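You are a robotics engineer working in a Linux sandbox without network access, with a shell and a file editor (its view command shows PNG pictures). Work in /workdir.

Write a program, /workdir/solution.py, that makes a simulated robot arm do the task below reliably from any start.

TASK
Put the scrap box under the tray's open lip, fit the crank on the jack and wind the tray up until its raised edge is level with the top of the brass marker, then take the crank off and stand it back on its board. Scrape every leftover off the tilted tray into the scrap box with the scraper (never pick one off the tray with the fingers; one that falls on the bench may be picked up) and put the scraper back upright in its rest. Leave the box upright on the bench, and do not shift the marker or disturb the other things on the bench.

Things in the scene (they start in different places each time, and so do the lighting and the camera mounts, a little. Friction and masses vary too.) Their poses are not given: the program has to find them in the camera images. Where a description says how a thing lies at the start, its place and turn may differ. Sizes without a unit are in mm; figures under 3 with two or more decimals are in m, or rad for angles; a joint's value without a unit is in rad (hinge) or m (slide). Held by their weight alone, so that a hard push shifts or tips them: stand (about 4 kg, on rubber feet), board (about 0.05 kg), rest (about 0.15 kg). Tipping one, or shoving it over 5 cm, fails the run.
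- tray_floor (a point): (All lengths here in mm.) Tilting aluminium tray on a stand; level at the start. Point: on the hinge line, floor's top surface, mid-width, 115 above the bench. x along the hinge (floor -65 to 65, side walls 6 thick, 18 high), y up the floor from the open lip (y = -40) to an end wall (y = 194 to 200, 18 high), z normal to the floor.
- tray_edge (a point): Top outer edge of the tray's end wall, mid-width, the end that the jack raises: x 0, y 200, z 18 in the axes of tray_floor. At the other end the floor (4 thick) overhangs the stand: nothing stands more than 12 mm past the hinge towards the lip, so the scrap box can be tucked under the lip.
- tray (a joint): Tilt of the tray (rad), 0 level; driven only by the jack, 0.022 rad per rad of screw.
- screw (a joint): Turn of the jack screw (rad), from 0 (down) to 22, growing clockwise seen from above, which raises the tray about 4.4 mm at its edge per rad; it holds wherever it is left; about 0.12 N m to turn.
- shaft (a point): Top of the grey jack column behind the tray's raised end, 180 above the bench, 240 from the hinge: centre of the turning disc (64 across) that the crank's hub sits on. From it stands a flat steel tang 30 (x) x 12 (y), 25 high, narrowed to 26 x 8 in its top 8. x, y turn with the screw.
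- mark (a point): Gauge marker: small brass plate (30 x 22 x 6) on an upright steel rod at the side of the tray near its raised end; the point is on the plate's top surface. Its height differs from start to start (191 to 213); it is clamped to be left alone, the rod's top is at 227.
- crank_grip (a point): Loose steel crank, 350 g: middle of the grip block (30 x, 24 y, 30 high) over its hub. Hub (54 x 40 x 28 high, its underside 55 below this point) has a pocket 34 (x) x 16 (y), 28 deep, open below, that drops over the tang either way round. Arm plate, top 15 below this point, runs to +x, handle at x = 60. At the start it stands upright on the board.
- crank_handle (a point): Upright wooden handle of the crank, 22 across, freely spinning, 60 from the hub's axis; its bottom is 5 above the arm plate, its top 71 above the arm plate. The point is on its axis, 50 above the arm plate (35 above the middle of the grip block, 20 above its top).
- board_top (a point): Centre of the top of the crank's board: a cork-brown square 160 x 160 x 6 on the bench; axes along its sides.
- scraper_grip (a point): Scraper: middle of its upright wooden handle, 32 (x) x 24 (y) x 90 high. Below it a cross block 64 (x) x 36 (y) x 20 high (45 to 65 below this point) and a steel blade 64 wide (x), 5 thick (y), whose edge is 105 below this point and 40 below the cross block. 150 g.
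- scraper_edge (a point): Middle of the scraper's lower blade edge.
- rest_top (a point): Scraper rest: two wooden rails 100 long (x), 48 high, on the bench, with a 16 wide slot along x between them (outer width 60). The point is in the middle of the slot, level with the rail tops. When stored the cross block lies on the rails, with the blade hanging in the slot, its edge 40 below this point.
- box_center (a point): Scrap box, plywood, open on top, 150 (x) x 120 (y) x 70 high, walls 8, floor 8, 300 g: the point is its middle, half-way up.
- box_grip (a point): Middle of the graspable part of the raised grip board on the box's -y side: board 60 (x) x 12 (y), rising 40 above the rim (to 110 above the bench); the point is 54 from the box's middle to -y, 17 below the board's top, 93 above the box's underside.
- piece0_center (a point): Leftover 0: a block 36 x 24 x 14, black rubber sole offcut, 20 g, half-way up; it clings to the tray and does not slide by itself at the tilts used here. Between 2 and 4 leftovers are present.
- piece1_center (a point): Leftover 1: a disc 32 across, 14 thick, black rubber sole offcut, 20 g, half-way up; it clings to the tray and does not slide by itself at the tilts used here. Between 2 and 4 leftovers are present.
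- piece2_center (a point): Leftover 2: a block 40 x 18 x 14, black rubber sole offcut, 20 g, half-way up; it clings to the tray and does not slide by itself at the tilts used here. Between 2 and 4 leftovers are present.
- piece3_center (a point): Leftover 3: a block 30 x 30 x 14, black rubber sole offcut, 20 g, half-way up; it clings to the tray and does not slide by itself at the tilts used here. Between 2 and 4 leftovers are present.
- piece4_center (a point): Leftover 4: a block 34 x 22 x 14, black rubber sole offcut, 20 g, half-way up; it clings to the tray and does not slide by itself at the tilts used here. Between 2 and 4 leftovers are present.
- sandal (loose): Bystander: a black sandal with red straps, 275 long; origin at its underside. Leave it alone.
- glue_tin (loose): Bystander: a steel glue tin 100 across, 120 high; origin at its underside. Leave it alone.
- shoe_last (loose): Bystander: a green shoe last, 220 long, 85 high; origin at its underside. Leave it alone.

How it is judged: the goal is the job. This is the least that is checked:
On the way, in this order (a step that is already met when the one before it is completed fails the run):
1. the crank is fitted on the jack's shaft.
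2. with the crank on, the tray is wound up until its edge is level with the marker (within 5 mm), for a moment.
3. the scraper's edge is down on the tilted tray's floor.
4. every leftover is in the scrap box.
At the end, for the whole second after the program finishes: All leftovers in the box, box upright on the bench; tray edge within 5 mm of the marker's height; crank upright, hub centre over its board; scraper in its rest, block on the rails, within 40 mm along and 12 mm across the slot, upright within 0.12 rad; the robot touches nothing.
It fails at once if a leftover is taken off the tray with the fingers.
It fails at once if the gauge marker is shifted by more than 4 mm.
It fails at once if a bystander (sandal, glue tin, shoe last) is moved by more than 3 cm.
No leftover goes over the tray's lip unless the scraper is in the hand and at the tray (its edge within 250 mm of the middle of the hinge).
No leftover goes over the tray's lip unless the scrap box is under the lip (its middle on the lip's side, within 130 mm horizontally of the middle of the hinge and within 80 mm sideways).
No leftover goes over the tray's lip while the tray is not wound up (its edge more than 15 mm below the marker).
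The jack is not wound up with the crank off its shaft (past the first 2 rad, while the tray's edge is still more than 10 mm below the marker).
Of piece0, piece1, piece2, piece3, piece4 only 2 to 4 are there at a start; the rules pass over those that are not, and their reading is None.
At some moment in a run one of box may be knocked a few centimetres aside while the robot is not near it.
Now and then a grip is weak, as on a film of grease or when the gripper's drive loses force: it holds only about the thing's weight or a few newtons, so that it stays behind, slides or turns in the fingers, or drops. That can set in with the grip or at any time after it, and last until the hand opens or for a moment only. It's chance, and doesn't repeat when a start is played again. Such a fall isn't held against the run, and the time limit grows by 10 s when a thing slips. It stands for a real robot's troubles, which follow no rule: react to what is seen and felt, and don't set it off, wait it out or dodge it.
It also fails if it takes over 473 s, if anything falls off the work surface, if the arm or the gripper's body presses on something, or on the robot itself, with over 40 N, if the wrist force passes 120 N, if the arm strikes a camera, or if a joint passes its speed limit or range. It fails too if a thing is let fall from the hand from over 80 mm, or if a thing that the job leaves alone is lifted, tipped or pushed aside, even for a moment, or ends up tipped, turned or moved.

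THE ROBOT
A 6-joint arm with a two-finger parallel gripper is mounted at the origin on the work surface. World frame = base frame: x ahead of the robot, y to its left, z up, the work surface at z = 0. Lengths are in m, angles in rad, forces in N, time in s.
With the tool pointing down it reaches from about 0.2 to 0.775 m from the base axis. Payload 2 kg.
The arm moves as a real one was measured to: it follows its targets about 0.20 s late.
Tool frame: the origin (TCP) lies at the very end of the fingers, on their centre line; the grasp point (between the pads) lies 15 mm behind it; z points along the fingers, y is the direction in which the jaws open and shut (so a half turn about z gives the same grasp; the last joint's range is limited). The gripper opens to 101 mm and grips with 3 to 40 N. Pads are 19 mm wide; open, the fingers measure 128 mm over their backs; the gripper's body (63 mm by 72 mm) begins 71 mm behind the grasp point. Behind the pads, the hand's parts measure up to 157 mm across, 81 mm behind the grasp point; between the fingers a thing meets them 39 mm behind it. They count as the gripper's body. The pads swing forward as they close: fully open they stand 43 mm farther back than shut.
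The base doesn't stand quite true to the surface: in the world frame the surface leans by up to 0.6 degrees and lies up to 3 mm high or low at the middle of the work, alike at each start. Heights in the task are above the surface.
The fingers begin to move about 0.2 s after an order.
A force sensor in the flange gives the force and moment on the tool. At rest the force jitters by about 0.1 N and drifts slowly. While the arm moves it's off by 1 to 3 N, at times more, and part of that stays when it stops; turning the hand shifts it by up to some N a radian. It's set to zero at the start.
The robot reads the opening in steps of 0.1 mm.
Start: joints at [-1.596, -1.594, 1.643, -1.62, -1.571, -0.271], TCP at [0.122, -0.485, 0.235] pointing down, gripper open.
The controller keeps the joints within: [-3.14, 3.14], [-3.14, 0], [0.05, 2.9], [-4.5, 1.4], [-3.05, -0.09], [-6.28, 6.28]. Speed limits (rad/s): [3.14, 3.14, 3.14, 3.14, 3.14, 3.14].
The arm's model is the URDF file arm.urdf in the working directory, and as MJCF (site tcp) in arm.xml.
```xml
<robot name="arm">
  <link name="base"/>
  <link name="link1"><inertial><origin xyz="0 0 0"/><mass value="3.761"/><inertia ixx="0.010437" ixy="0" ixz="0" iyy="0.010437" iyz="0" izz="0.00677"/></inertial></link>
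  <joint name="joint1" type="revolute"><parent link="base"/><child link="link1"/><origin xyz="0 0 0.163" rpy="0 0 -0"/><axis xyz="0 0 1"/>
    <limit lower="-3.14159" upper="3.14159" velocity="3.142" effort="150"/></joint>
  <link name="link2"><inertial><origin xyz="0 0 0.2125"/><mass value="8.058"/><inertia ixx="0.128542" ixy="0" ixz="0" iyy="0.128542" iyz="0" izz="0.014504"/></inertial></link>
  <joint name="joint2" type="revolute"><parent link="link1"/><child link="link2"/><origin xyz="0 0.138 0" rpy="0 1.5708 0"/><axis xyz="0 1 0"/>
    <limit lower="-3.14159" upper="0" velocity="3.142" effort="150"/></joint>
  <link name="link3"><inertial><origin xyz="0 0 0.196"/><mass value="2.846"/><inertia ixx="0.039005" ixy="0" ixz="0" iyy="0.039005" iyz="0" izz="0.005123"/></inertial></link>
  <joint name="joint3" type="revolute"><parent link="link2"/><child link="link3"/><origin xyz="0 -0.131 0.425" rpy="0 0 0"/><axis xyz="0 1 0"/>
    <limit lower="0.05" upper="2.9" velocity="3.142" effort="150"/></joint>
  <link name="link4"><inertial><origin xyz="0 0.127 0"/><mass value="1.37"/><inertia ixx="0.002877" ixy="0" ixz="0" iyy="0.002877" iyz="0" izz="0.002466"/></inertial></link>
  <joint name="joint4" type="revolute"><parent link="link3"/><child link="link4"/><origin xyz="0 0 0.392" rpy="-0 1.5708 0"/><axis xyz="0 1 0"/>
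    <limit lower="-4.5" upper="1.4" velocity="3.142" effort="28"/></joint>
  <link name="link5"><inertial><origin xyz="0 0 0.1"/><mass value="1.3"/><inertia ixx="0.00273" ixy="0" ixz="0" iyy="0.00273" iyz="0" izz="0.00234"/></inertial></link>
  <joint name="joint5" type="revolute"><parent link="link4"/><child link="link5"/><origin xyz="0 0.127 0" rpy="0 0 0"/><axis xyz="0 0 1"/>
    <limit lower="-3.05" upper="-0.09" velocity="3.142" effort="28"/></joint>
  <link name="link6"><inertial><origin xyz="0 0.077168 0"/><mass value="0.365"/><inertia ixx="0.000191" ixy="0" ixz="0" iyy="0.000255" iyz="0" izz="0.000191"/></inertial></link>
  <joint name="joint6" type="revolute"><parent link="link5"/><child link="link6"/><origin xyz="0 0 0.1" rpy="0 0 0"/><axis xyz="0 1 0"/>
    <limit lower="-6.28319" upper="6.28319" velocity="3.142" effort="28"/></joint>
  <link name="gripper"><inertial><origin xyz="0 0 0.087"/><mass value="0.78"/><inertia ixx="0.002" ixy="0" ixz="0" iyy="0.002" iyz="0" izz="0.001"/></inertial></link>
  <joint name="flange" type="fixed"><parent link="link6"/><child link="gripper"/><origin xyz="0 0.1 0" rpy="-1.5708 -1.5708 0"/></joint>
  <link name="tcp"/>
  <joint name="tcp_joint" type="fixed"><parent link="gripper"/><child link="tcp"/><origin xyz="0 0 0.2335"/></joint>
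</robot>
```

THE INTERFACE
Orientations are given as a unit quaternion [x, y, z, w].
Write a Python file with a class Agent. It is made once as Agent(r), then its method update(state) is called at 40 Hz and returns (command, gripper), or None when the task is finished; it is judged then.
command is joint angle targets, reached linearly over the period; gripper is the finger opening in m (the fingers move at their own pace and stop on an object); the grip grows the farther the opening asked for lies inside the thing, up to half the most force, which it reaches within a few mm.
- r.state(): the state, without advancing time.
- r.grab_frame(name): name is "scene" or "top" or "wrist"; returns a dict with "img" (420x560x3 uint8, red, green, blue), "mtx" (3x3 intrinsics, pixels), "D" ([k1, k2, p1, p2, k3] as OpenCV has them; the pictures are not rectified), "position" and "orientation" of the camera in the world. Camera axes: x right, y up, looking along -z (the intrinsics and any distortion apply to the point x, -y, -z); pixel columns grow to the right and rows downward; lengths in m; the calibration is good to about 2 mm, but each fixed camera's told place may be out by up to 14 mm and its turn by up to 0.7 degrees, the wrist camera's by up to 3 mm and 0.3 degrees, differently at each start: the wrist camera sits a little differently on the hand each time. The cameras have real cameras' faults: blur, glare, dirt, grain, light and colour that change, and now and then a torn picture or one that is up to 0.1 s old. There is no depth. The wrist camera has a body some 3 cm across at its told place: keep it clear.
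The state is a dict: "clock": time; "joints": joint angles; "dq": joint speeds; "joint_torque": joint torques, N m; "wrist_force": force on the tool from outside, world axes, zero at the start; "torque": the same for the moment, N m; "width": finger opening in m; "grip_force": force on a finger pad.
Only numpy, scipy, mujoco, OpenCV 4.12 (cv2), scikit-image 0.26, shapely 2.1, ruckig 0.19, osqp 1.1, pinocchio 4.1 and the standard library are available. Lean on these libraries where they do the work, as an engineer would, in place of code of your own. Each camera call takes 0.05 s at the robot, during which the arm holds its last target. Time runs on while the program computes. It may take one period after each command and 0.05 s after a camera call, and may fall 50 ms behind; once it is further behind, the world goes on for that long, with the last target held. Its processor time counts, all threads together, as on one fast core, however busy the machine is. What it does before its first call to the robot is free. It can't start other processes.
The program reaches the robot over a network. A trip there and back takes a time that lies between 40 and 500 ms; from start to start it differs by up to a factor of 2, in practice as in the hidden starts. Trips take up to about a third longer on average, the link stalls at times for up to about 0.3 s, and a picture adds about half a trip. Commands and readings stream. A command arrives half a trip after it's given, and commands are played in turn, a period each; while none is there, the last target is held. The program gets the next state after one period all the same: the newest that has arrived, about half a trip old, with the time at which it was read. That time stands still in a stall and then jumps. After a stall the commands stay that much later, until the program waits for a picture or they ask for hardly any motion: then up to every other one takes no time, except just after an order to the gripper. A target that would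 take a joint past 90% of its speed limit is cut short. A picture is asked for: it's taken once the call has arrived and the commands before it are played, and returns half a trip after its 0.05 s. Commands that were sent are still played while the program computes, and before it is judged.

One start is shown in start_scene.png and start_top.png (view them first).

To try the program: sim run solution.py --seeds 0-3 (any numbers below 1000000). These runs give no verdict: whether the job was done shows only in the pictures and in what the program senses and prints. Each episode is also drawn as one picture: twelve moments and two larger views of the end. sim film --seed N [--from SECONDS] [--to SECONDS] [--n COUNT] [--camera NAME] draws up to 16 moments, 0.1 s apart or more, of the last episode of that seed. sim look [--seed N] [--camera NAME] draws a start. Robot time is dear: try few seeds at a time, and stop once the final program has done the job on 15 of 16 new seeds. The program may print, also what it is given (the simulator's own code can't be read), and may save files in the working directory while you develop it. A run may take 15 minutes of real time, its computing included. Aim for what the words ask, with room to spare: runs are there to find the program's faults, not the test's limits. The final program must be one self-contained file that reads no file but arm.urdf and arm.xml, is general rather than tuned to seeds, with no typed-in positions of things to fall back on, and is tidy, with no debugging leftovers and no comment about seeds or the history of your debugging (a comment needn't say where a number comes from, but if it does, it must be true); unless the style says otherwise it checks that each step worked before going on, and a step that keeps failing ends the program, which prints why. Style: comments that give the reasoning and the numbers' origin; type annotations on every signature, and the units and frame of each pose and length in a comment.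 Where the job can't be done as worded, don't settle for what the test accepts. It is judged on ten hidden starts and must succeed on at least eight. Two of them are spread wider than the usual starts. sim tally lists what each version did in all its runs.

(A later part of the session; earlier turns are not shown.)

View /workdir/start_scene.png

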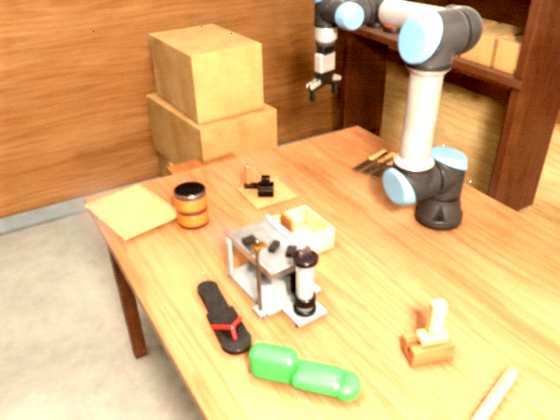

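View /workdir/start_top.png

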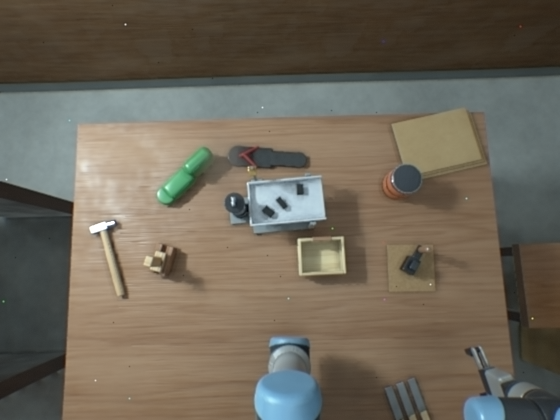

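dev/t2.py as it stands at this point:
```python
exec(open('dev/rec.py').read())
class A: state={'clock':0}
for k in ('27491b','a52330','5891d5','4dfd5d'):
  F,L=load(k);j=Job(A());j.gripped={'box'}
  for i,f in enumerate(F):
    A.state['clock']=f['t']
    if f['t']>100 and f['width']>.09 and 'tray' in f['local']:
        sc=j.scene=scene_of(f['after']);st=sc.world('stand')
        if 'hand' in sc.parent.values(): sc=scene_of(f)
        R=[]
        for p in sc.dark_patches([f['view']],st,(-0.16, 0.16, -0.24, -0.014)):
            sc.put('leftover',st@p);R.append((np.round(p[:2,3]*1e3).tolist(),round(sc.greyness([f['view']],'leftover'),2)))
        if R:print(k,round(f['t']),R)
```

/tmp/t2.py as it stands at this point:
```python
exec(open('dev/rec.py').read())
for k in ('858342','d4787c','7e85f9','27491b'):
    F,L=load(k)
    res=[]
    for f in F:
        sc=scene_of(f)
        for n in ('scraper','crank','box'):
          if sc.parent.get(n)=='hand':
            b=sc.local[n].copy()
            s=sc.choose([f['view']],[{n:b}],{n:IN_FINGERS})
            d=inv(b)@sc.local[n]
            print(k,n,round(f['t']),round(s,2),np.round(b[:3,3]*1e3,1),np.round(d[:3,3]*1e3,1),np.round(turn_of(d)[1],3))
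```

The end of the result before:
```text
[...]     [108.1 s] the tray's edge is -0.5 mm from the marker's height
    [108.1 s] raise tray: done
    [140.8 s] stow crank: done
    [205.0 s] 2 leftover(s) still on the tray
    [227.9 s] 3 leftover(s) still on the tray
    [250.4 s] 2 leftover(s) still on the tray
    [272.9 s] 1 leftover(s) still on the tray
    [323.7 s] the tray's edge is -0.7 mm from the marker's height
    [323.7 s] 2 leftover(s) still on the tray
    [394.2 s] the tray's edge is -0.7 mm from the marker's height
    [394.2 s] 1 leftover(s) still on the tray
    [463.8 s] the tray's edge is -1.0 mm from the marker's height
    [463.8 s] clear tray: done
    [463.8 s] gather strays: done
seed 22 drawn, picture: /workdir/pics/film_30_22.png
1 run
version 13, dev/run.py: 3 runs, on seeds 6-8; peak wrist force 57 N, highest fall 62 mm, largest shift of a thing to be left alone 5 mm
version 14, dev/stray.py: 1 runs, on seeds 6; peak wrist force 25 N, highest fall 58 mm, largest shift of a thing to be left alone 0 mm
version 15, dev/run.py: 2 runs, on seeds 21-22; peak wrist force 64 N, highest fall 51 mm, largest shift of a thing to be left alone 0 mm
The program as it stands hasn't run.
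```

```bash
cd /workdir && python dev/rec.py 989516 200 325 >/dev/null; cat > /tmp/t2.py <<'E'
exec(open('dev/rec.py').read())
F,L=load('46a371')
f=np.linalg.norm(L[:,7:10],axis=1)
i=0
for t0 in np.arange(0,240,2):
    m=(L[:,0]>=t0)&(L[:,0]<t0+2)
    if m.any() and f[m].max()>15: print(t0,f[m].max().round(1),L[m][f[m].argmax(),7:10].round(1))
F,L=load('989516')
out=[]
for f in F:
    if 200<f['t']<400 and (f['parent'].get('scraper')=='hand' or f['hand'][2,3]>.25): print(round(f['t']),end=' ')
sel=[f for f in F if any(abs(f['t']-t)<3.2 for t in (203,226,248,271,321.5,392))]
mont([cv2.putText(f['img'].copy(),str(round(f['t'])),(5,20),0,.7,(255,0,0),2) for f in sel],'dev/m.png',3)
E
python /tmp/t2.py; sed -n 1,30p dev/log_21.txt
```

View /workdir/dev/m.png

View /workdir/pics/film_29_6.png

```text
46 47.4 [-16.7   3.1  44.2]
48 64.2 [-17.5   4.4  61.6]
50 65.0 [-15.8   5.3  62.8]
58 16.4 [-4.2 -2.6 15.6]
92 18.4 [-4.8 -2.6 17.6]
142 26.3 [-8.4 -7.  23.9]
174 20.2 [-5.5 -8.6 17.4]
176 20.3 [-5.6 -8.6 17.5]
226 25.9 [-3.5  4.2 25.3]
202 205 207 220 225 228 230 242 248 250 253 265 270 273 275 287 293 295 303 322 324 338 344 357 363 366 374 392 394 seed 21: ran (240.24 s, 26.64 s of it while the program computed)
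  peaks (forces smoothed over 0.04 s; joint_speed as a share of its limit): {'wrist_N': 64.31, 'joint_speed': 0.59}
  printed:
    REC dev/rec/46a371.pkl
    [ 10.6 s] #find_all [0.54, 0.52, 0.53, 0.49, 0.41] {'stand': [585.6, -101.0], 'box': [401.1, -17.9], 'crank': [455.5, 390.7], 'rest': [454.7, -399.4], 'tin': [686.6, -371.6]}
    [ 10.6 s] survey: done
    [ 30.8 s] the marker is 205.6 mm high
    [ 30.8 s] measure stand: done
    [ 33.7 s] #search [0.51, 0.51] box [402.5, -18.2, 2.3, 0.0, 0.0, 88.5]
    [ 36.2 s] #search [0.4, 0.4] box [403.1, -18.0, 2.2, 0.0, 0.0, 87.6]
    [ 36.2 s] #stayed True there 0.40
    [ 40.3 s] #see_load [0.46, 0.46] box firm 
    [ 53.7 s] #search [0.6, 0.6] box [531.6, -244.0, 2.0, 0.0, 0.0, -8.6]
    [ 56.5 s] #search [0.43, 0.43] box [532.0, -244.9, 2.7, 0.0, 0.0, -8.7]
    [ 56.5 s] #stayed True there 0.45
    [ 60.3 s] #see_load [0.44, 0.44] box firm 
    [ 67.5 s] #search [0.47, 0.48] box [575.6, -179.3, 2.0, 0.0, 0.0, -7.0]
    [ 67.5 s] place box: done
    [ 73.5 s] #search [0.59, 0.6] crank [457.9, 391.0, 6.9, -0.0, -0.0, -104.6]
    [ 78.6 s] #see_load [0.41, 0.41] crank firm 
    [ 84.3 s] #see_load [0.44, 0.44] crank firm 
    [ 95.6 s] #see_crank_on_shaft [0.48] True [-0.3, 0.0, 0.4, 0.0, 0.0, 179.7]
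    [121.0 s] the tray's edge is +0.4 mm from the marker's height
    [121.0 s] #see_crank_on_shaft [0.48] True [-0.4, -0.4, 1.4, -0.0, -0.0, -90.3]
    [121.0 s] raise tray: done
    [127.0 s] #search [0.51, 0.51] crank [616.4, 136.1, 181.4, -0.0, -0.0, -97.2]
    [133.5 s] #see_load [0.46, 0.46] crank firm 
    [139.6 s] #see_load [0.43, 0.43] crank firm 
    [150.1 s] #search [0.54, 0.54] crank [458.1, 391.3, 7.0, -0.0, -0.0, -104.7]
    [150.1 s] stow crank: done
```

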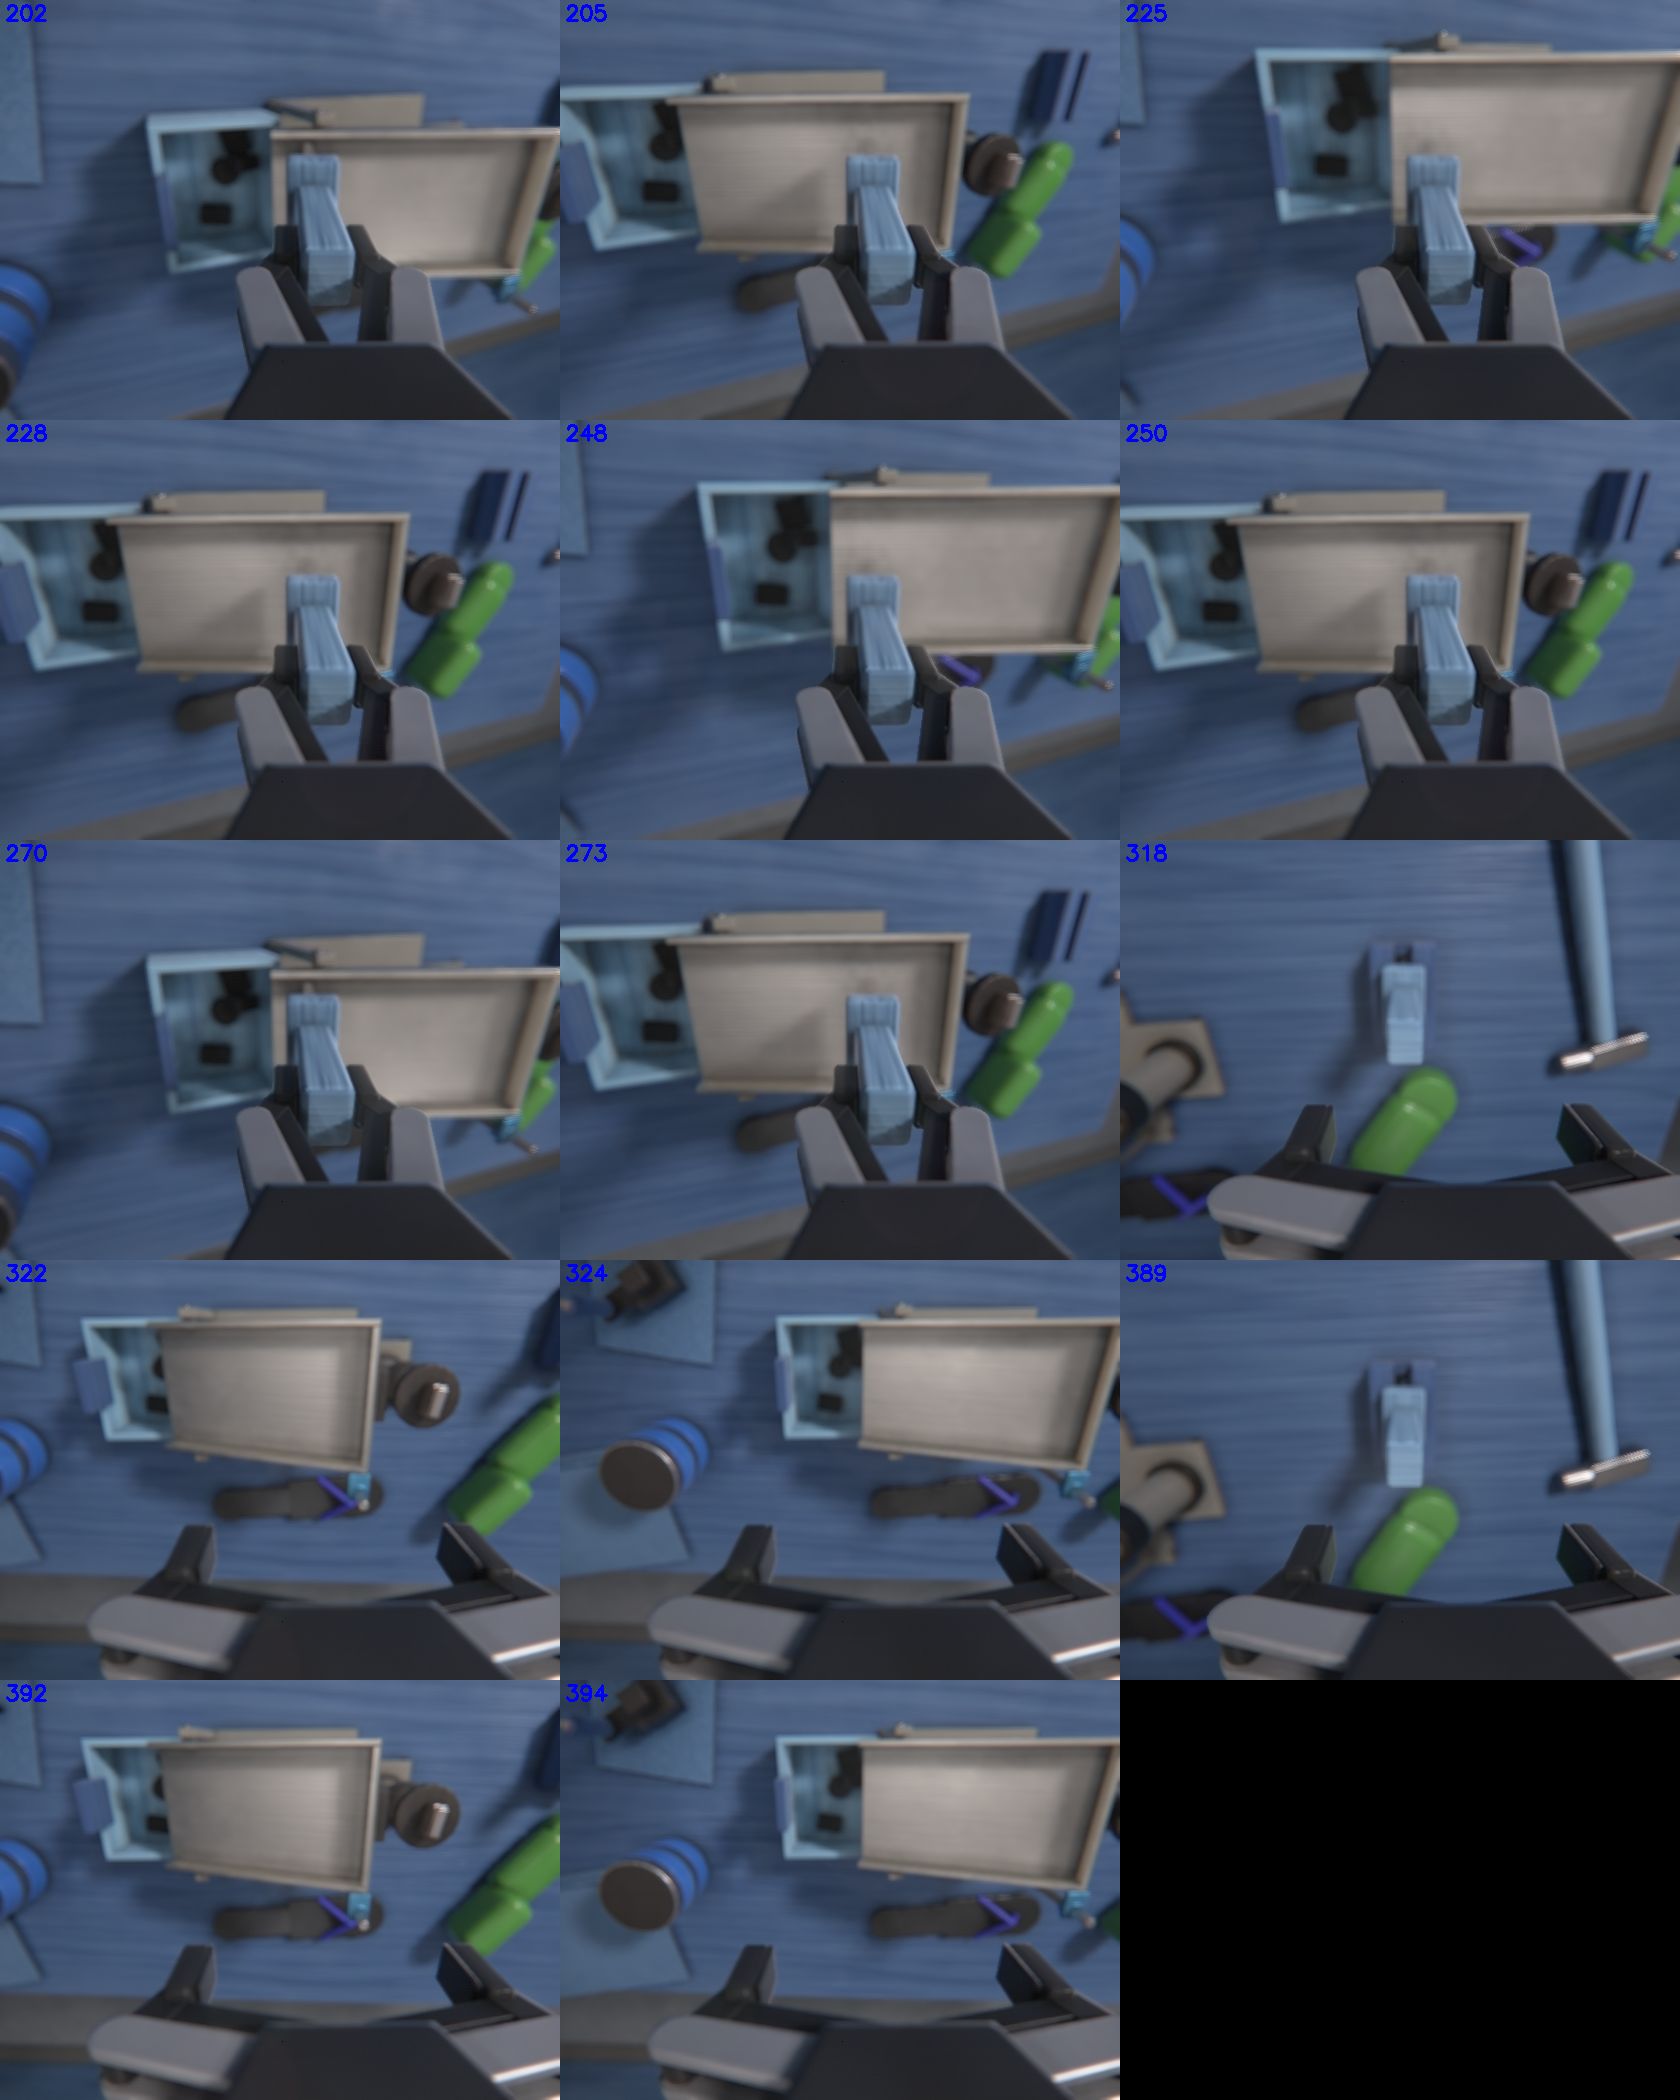

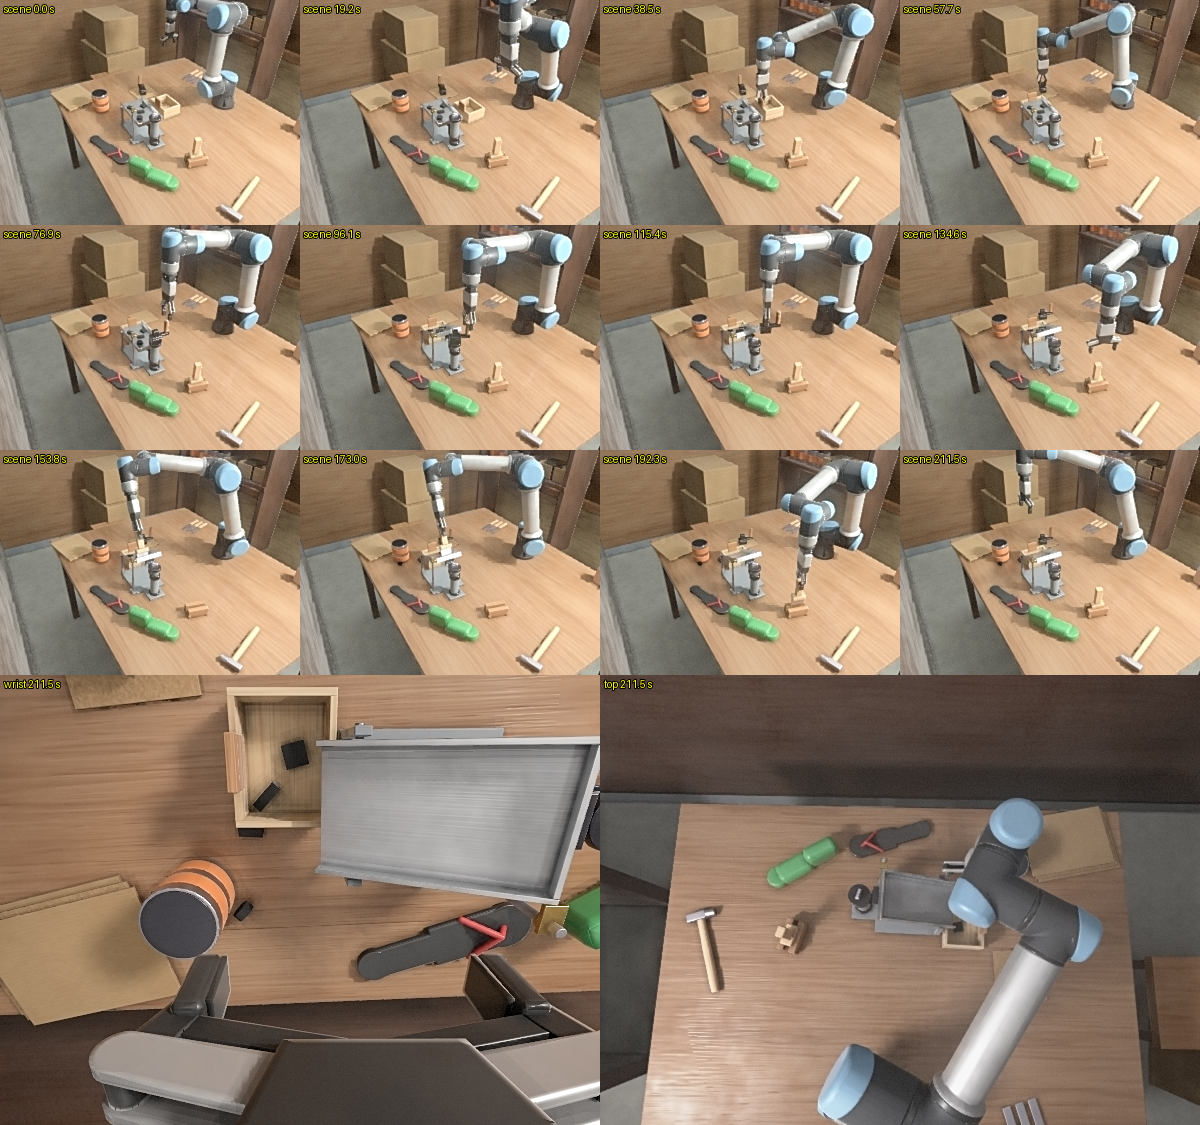

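```bash
cd /workdir && python dev/rec.py 46a371 plot 38 54; sim film --seed 21 --from 41 --to 53 --n 12 --camera scene; grep REC dev/log_stray.txt
```

View /workdir/dev/p.png

```text
picture: /workdir/pics/part_14_21.png
    REC dev/rec/2695a3.pkl
```

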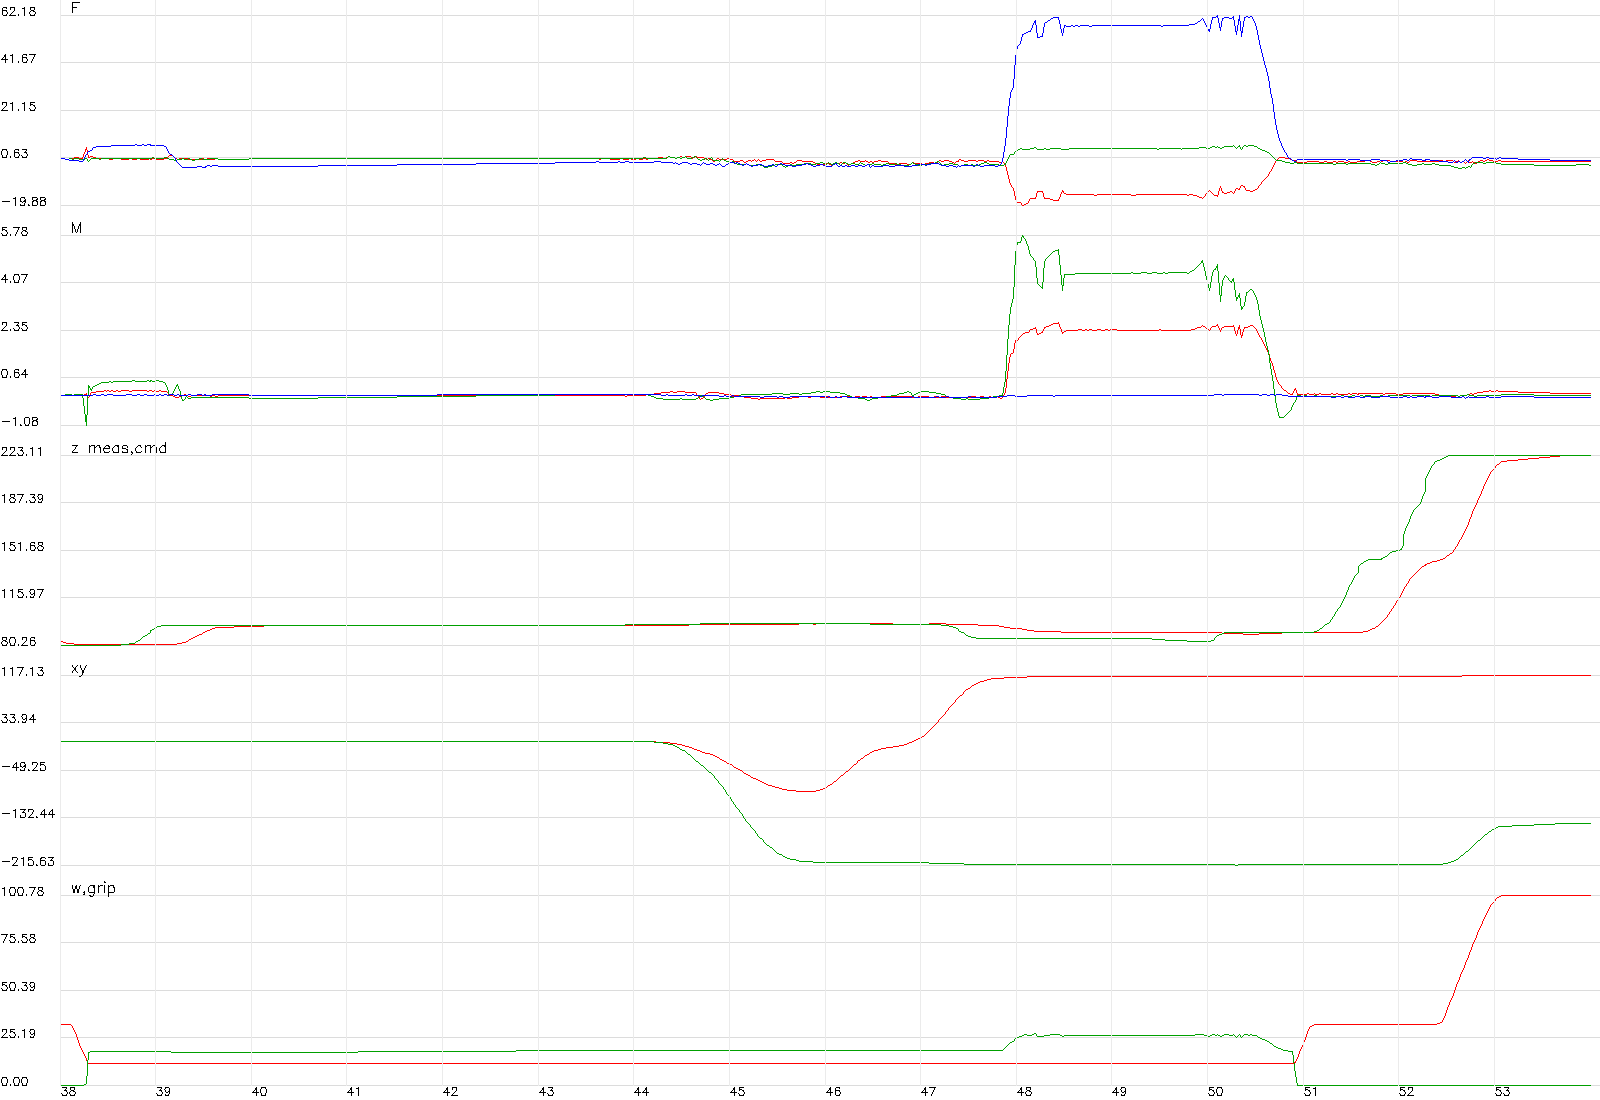

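View /workdir/pics/part_14_21.png

```bash
cd /workdir && python dev/rec.py 46a371 30 68 >/dev/null;  sim film --seed 21 --from 46 --to 53.5 --n 6 --camera wrist
```

View /workdir/dev/m.png

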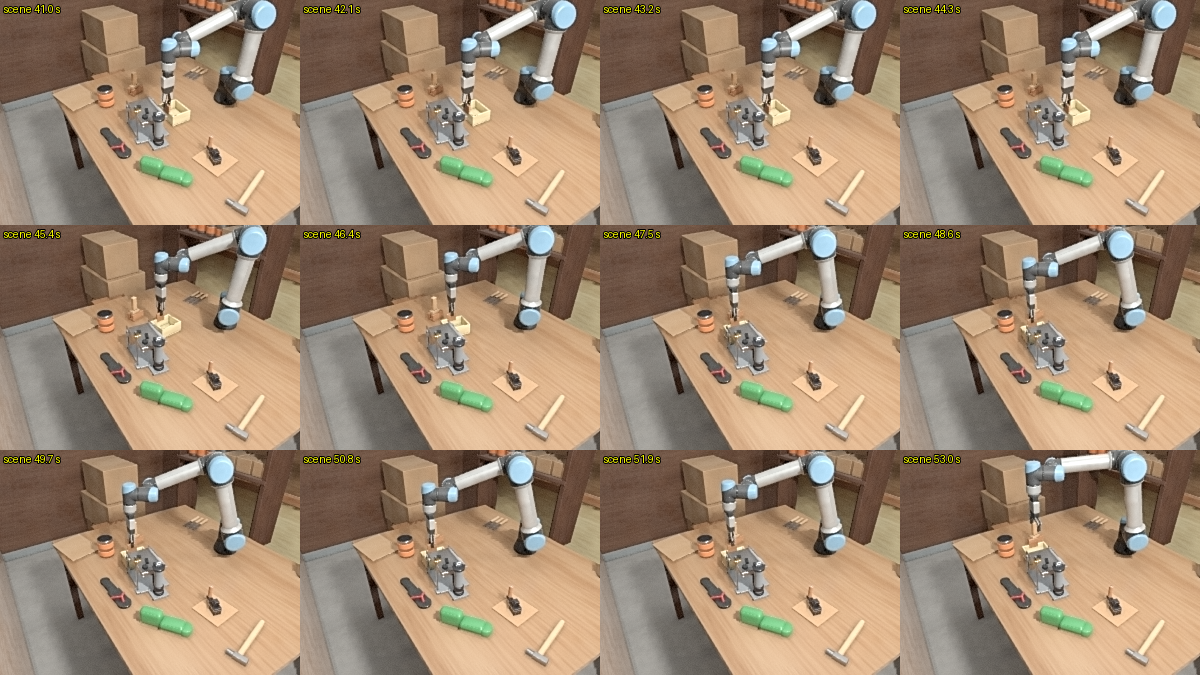

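```text
picture: /workdir/pics/part_15_21.png
```

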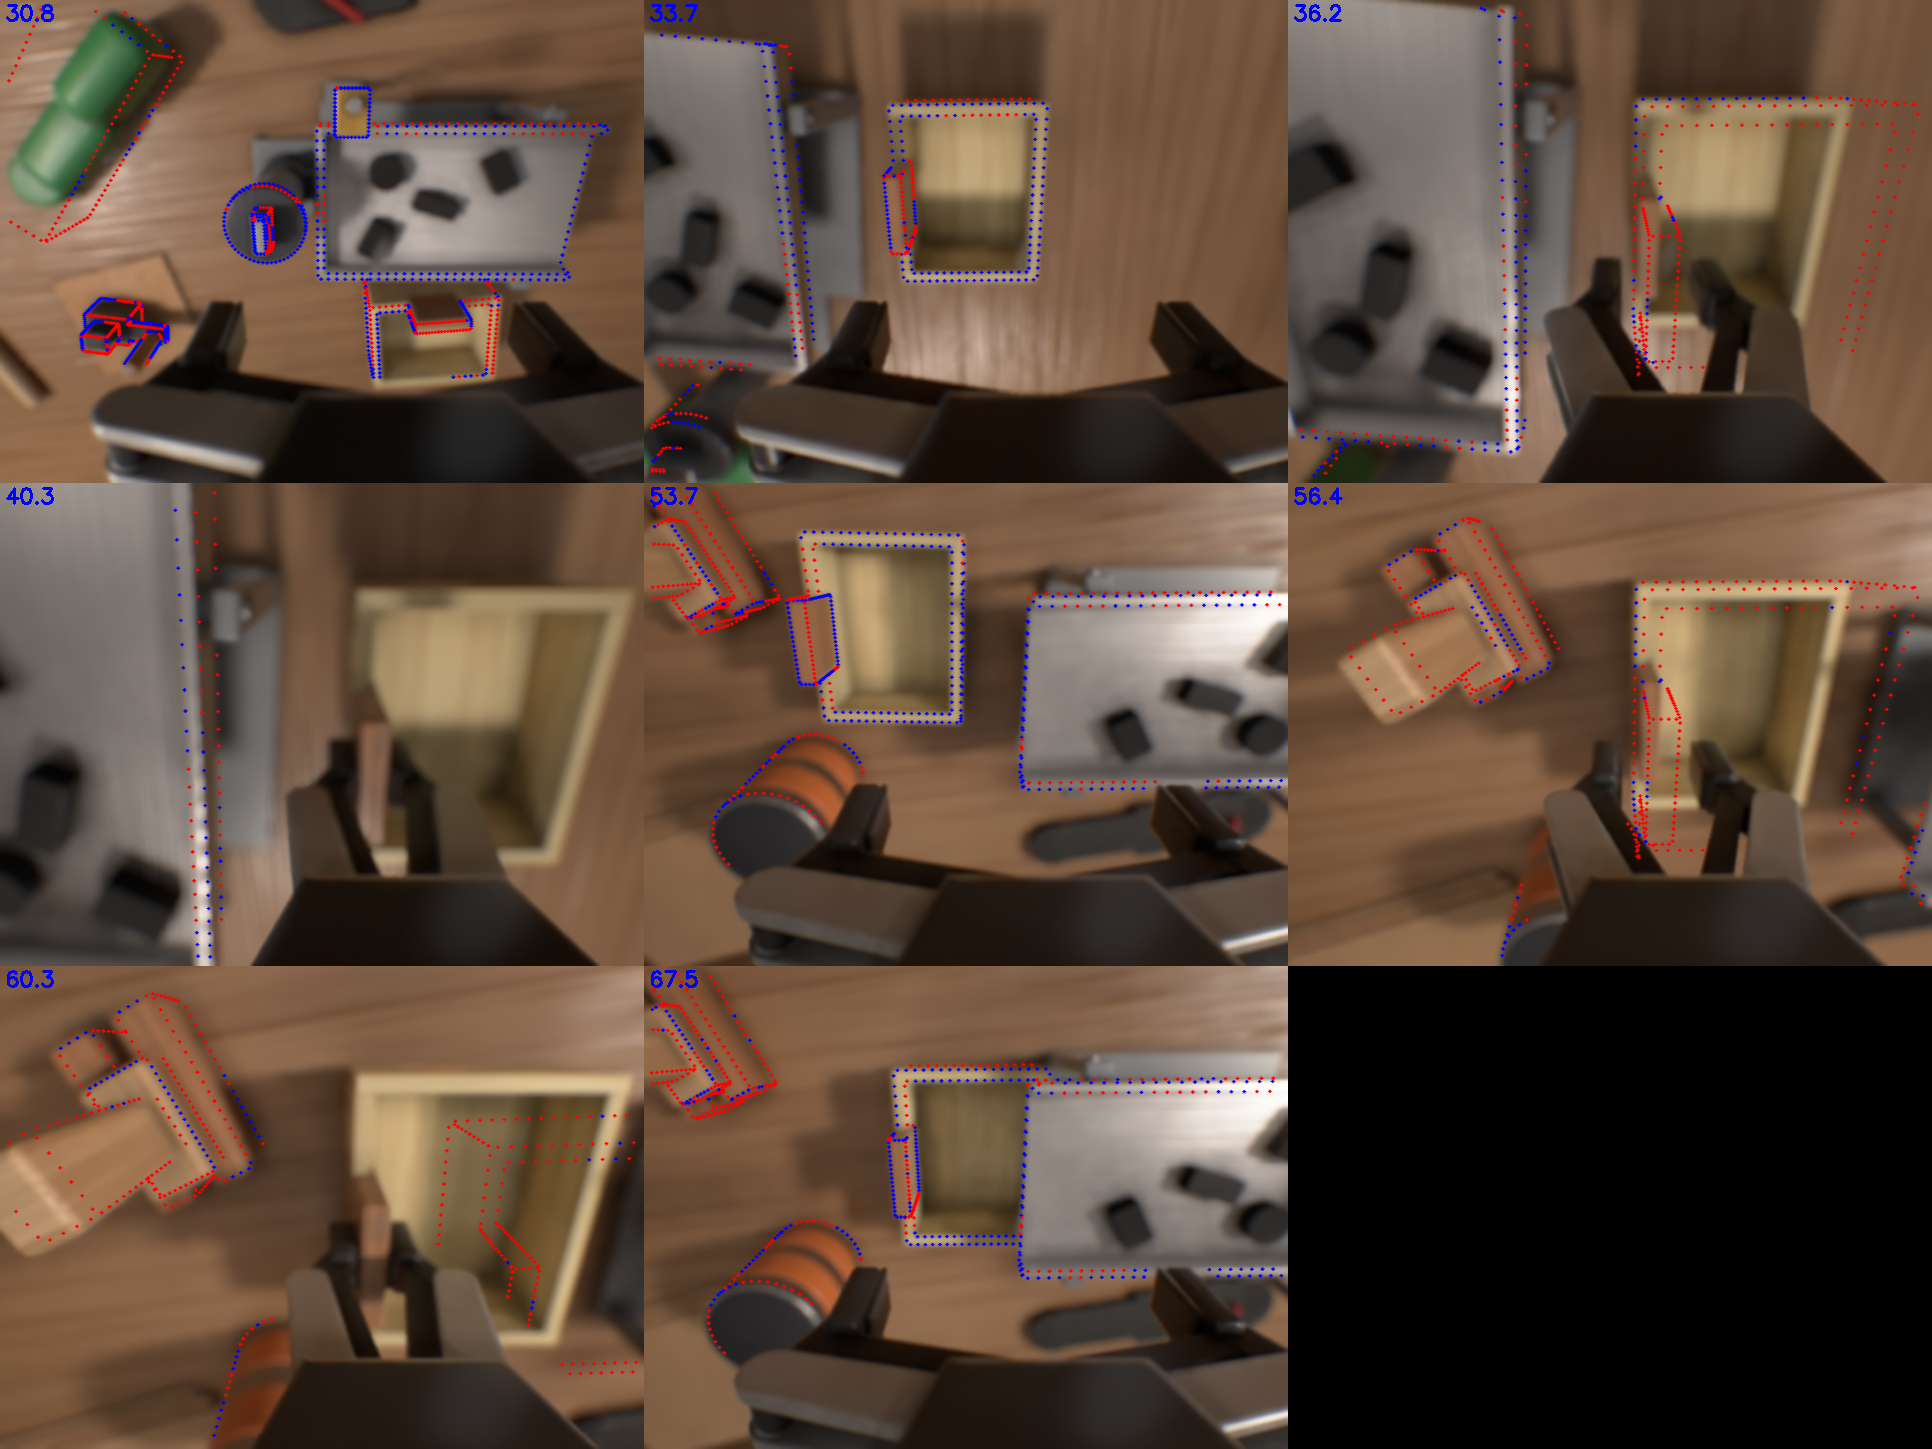

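```bash
cd /workdir && cat > /tmp/t2.py <<'E'
exec(open('dev/rec.py').read())
floor=(-54*MM,55*MM,-36*MM,182*MM)
def dmap(sc,views,mode):
    plane=sc.world('tray');area=floor
    flat = level_grid(np.arange(*area[:2], 2 * MM), np.arange(*area[2:], 2 * MM), MM)
    total, counts = 0.0, 0
    for view in views:
        colours, seen = sc.plan_view(view, apply(plane, flat))
        light = cv2.GaussianBlur(colours.mean(axis=2), (0, 0), 1.0) * seen
        if mode==0: fl = cv2.morphologyEx(light, cv2.MORPH_CLOSE, square(27))
        else: fl=np.minimum(*(cv2.morphologyEx(light, cv2.MORPH_CLOSE, np.ones(k,np.uint8)) for k in ((1,mode),(mode,1))))
        total, counts = total + seen * (1 - (light + 1) / (fl + 1)), counts + seen
    d=(total/np.maximum(counts,1)).astype(np.float32)
    return cv2.morphologyEx(d,cv2.MORPH_OPEN,square(5),borderValue=0)
rows=[]
for k in ('989516','46a371','2695a3','858342','d4787c','7e85f9','27491b','13d1fb','a52330'):
    F,L=load(k)
    sets=[('end',F[-2:])]
    h=[f for f in F if f['parent'].get('scraper')=='hand']
    ov=[f for f in h if abs(apply(inv(scene_of(f).world('tray')),scene_of(f).world('scraper',f['hand'])[:3,3])[0])<.05 and scene_of(f).world('scraper',f['hand'])[2,3]>.1]
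    if ov: sets+=[('held',ov[-2:]),('first',ov[:1])]
    w=[f for f in F if 'marker' in f['local'] and turn_of(f['local']['tray'])[0]>.05][:2]
    sets.append(('full',w))
    row=[];txt=k
    for n,fs in sets:
        if not fs: continue
        sc=scene_of(fs[-1]['after'] if n=='full' else fs[-1])
        ms=[dmap(sc,[f['view'] for f in fs],m) for m in (0,45)]
        txt+=f' {n} '+str([round(float(m.max()),2) for m in ms])
        row.append(np.vstack(ms))
    while len(row)<4: row.append(row[0]*0)
    print(txt); rows.append(np.hstack(row))
I=np.vstack([np.hstack(rows[i:i+3]) for i in (0,3,6)])
cv2.imwrite('dev/m.png',cv2.applyColorMap(cv2.resize(np.clip(I/.6*255,0,255).astype(np.uint8),None,fx=1.4,fy=1.4),cv2.COLORMAP_JET))
F,L=load('2695a3'); fs=F[-2:]; sc=scene_of(fs[-1]['after']); st=sc.world('stand')
flat=level_grid(np.arange(-.28,.28,.002),np.arange(-.35,.15,.002),.006); o=[]
for f in fs:
    c,seen=sc.plan_view(f['view'],apply(st,flat)); v=f['view']
    dark = c.mean(axis=2) < 0.7 * np.median(upper_part(v.image)[::8, ::8].mean(axis=2)); g=grey_share(v,c)
    o.append(np.hstack([c[...,::-1]*(.5+.5*seen[...,None]),np.dstack([dark*255*seen,(g>.7)*255*seen,seen*80])]))
cv2.imwrite('dev/p.png',cv2.resize(np.vstack(o).astype(np.uint8),None,fx=2,fy=2))
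E
python /tmp/t2.py
```

View /workdir/dev/m.png

View /workdir/dev/p.png

```text
989516 end [0.27, 0.07] held [0.25, 0.09] first [0.59, 0.59] full [0.56, 0.54]
46a371 end [0.19, 0.05] held [0.19, 0.06] first [0.81, 0.78] full [0.63, 0.55]
2695a3 end [0.12, 0.06] held [0.13, 0.05] first [0.54, 0.53] full [0.45, 0.4]
858342 end [0.11, 0.06] held [0.15, 0.07] first [0.52, 0.52] full [0.47, 0.41]
d4787c end [0.15, 0.05] held [0.12, 0.03] first [0.64, 0.64] full [0.56, 0.53]
7e85f9 end [0.09, 0.06] held [0.12, 0.07] first [0.68, 0.65] full [0.48, 0.43]
27491b end [0.09, 0.03] held [0.08, 0.03] first [0.49, 0.47] full [0.32, 0.27]
13d1fb end [0.0, 0.0]
a52330 end [0.63, 0.55] held [0.7, 0.64] first [0.75, 0.72] full [0.65, 0.55]
```

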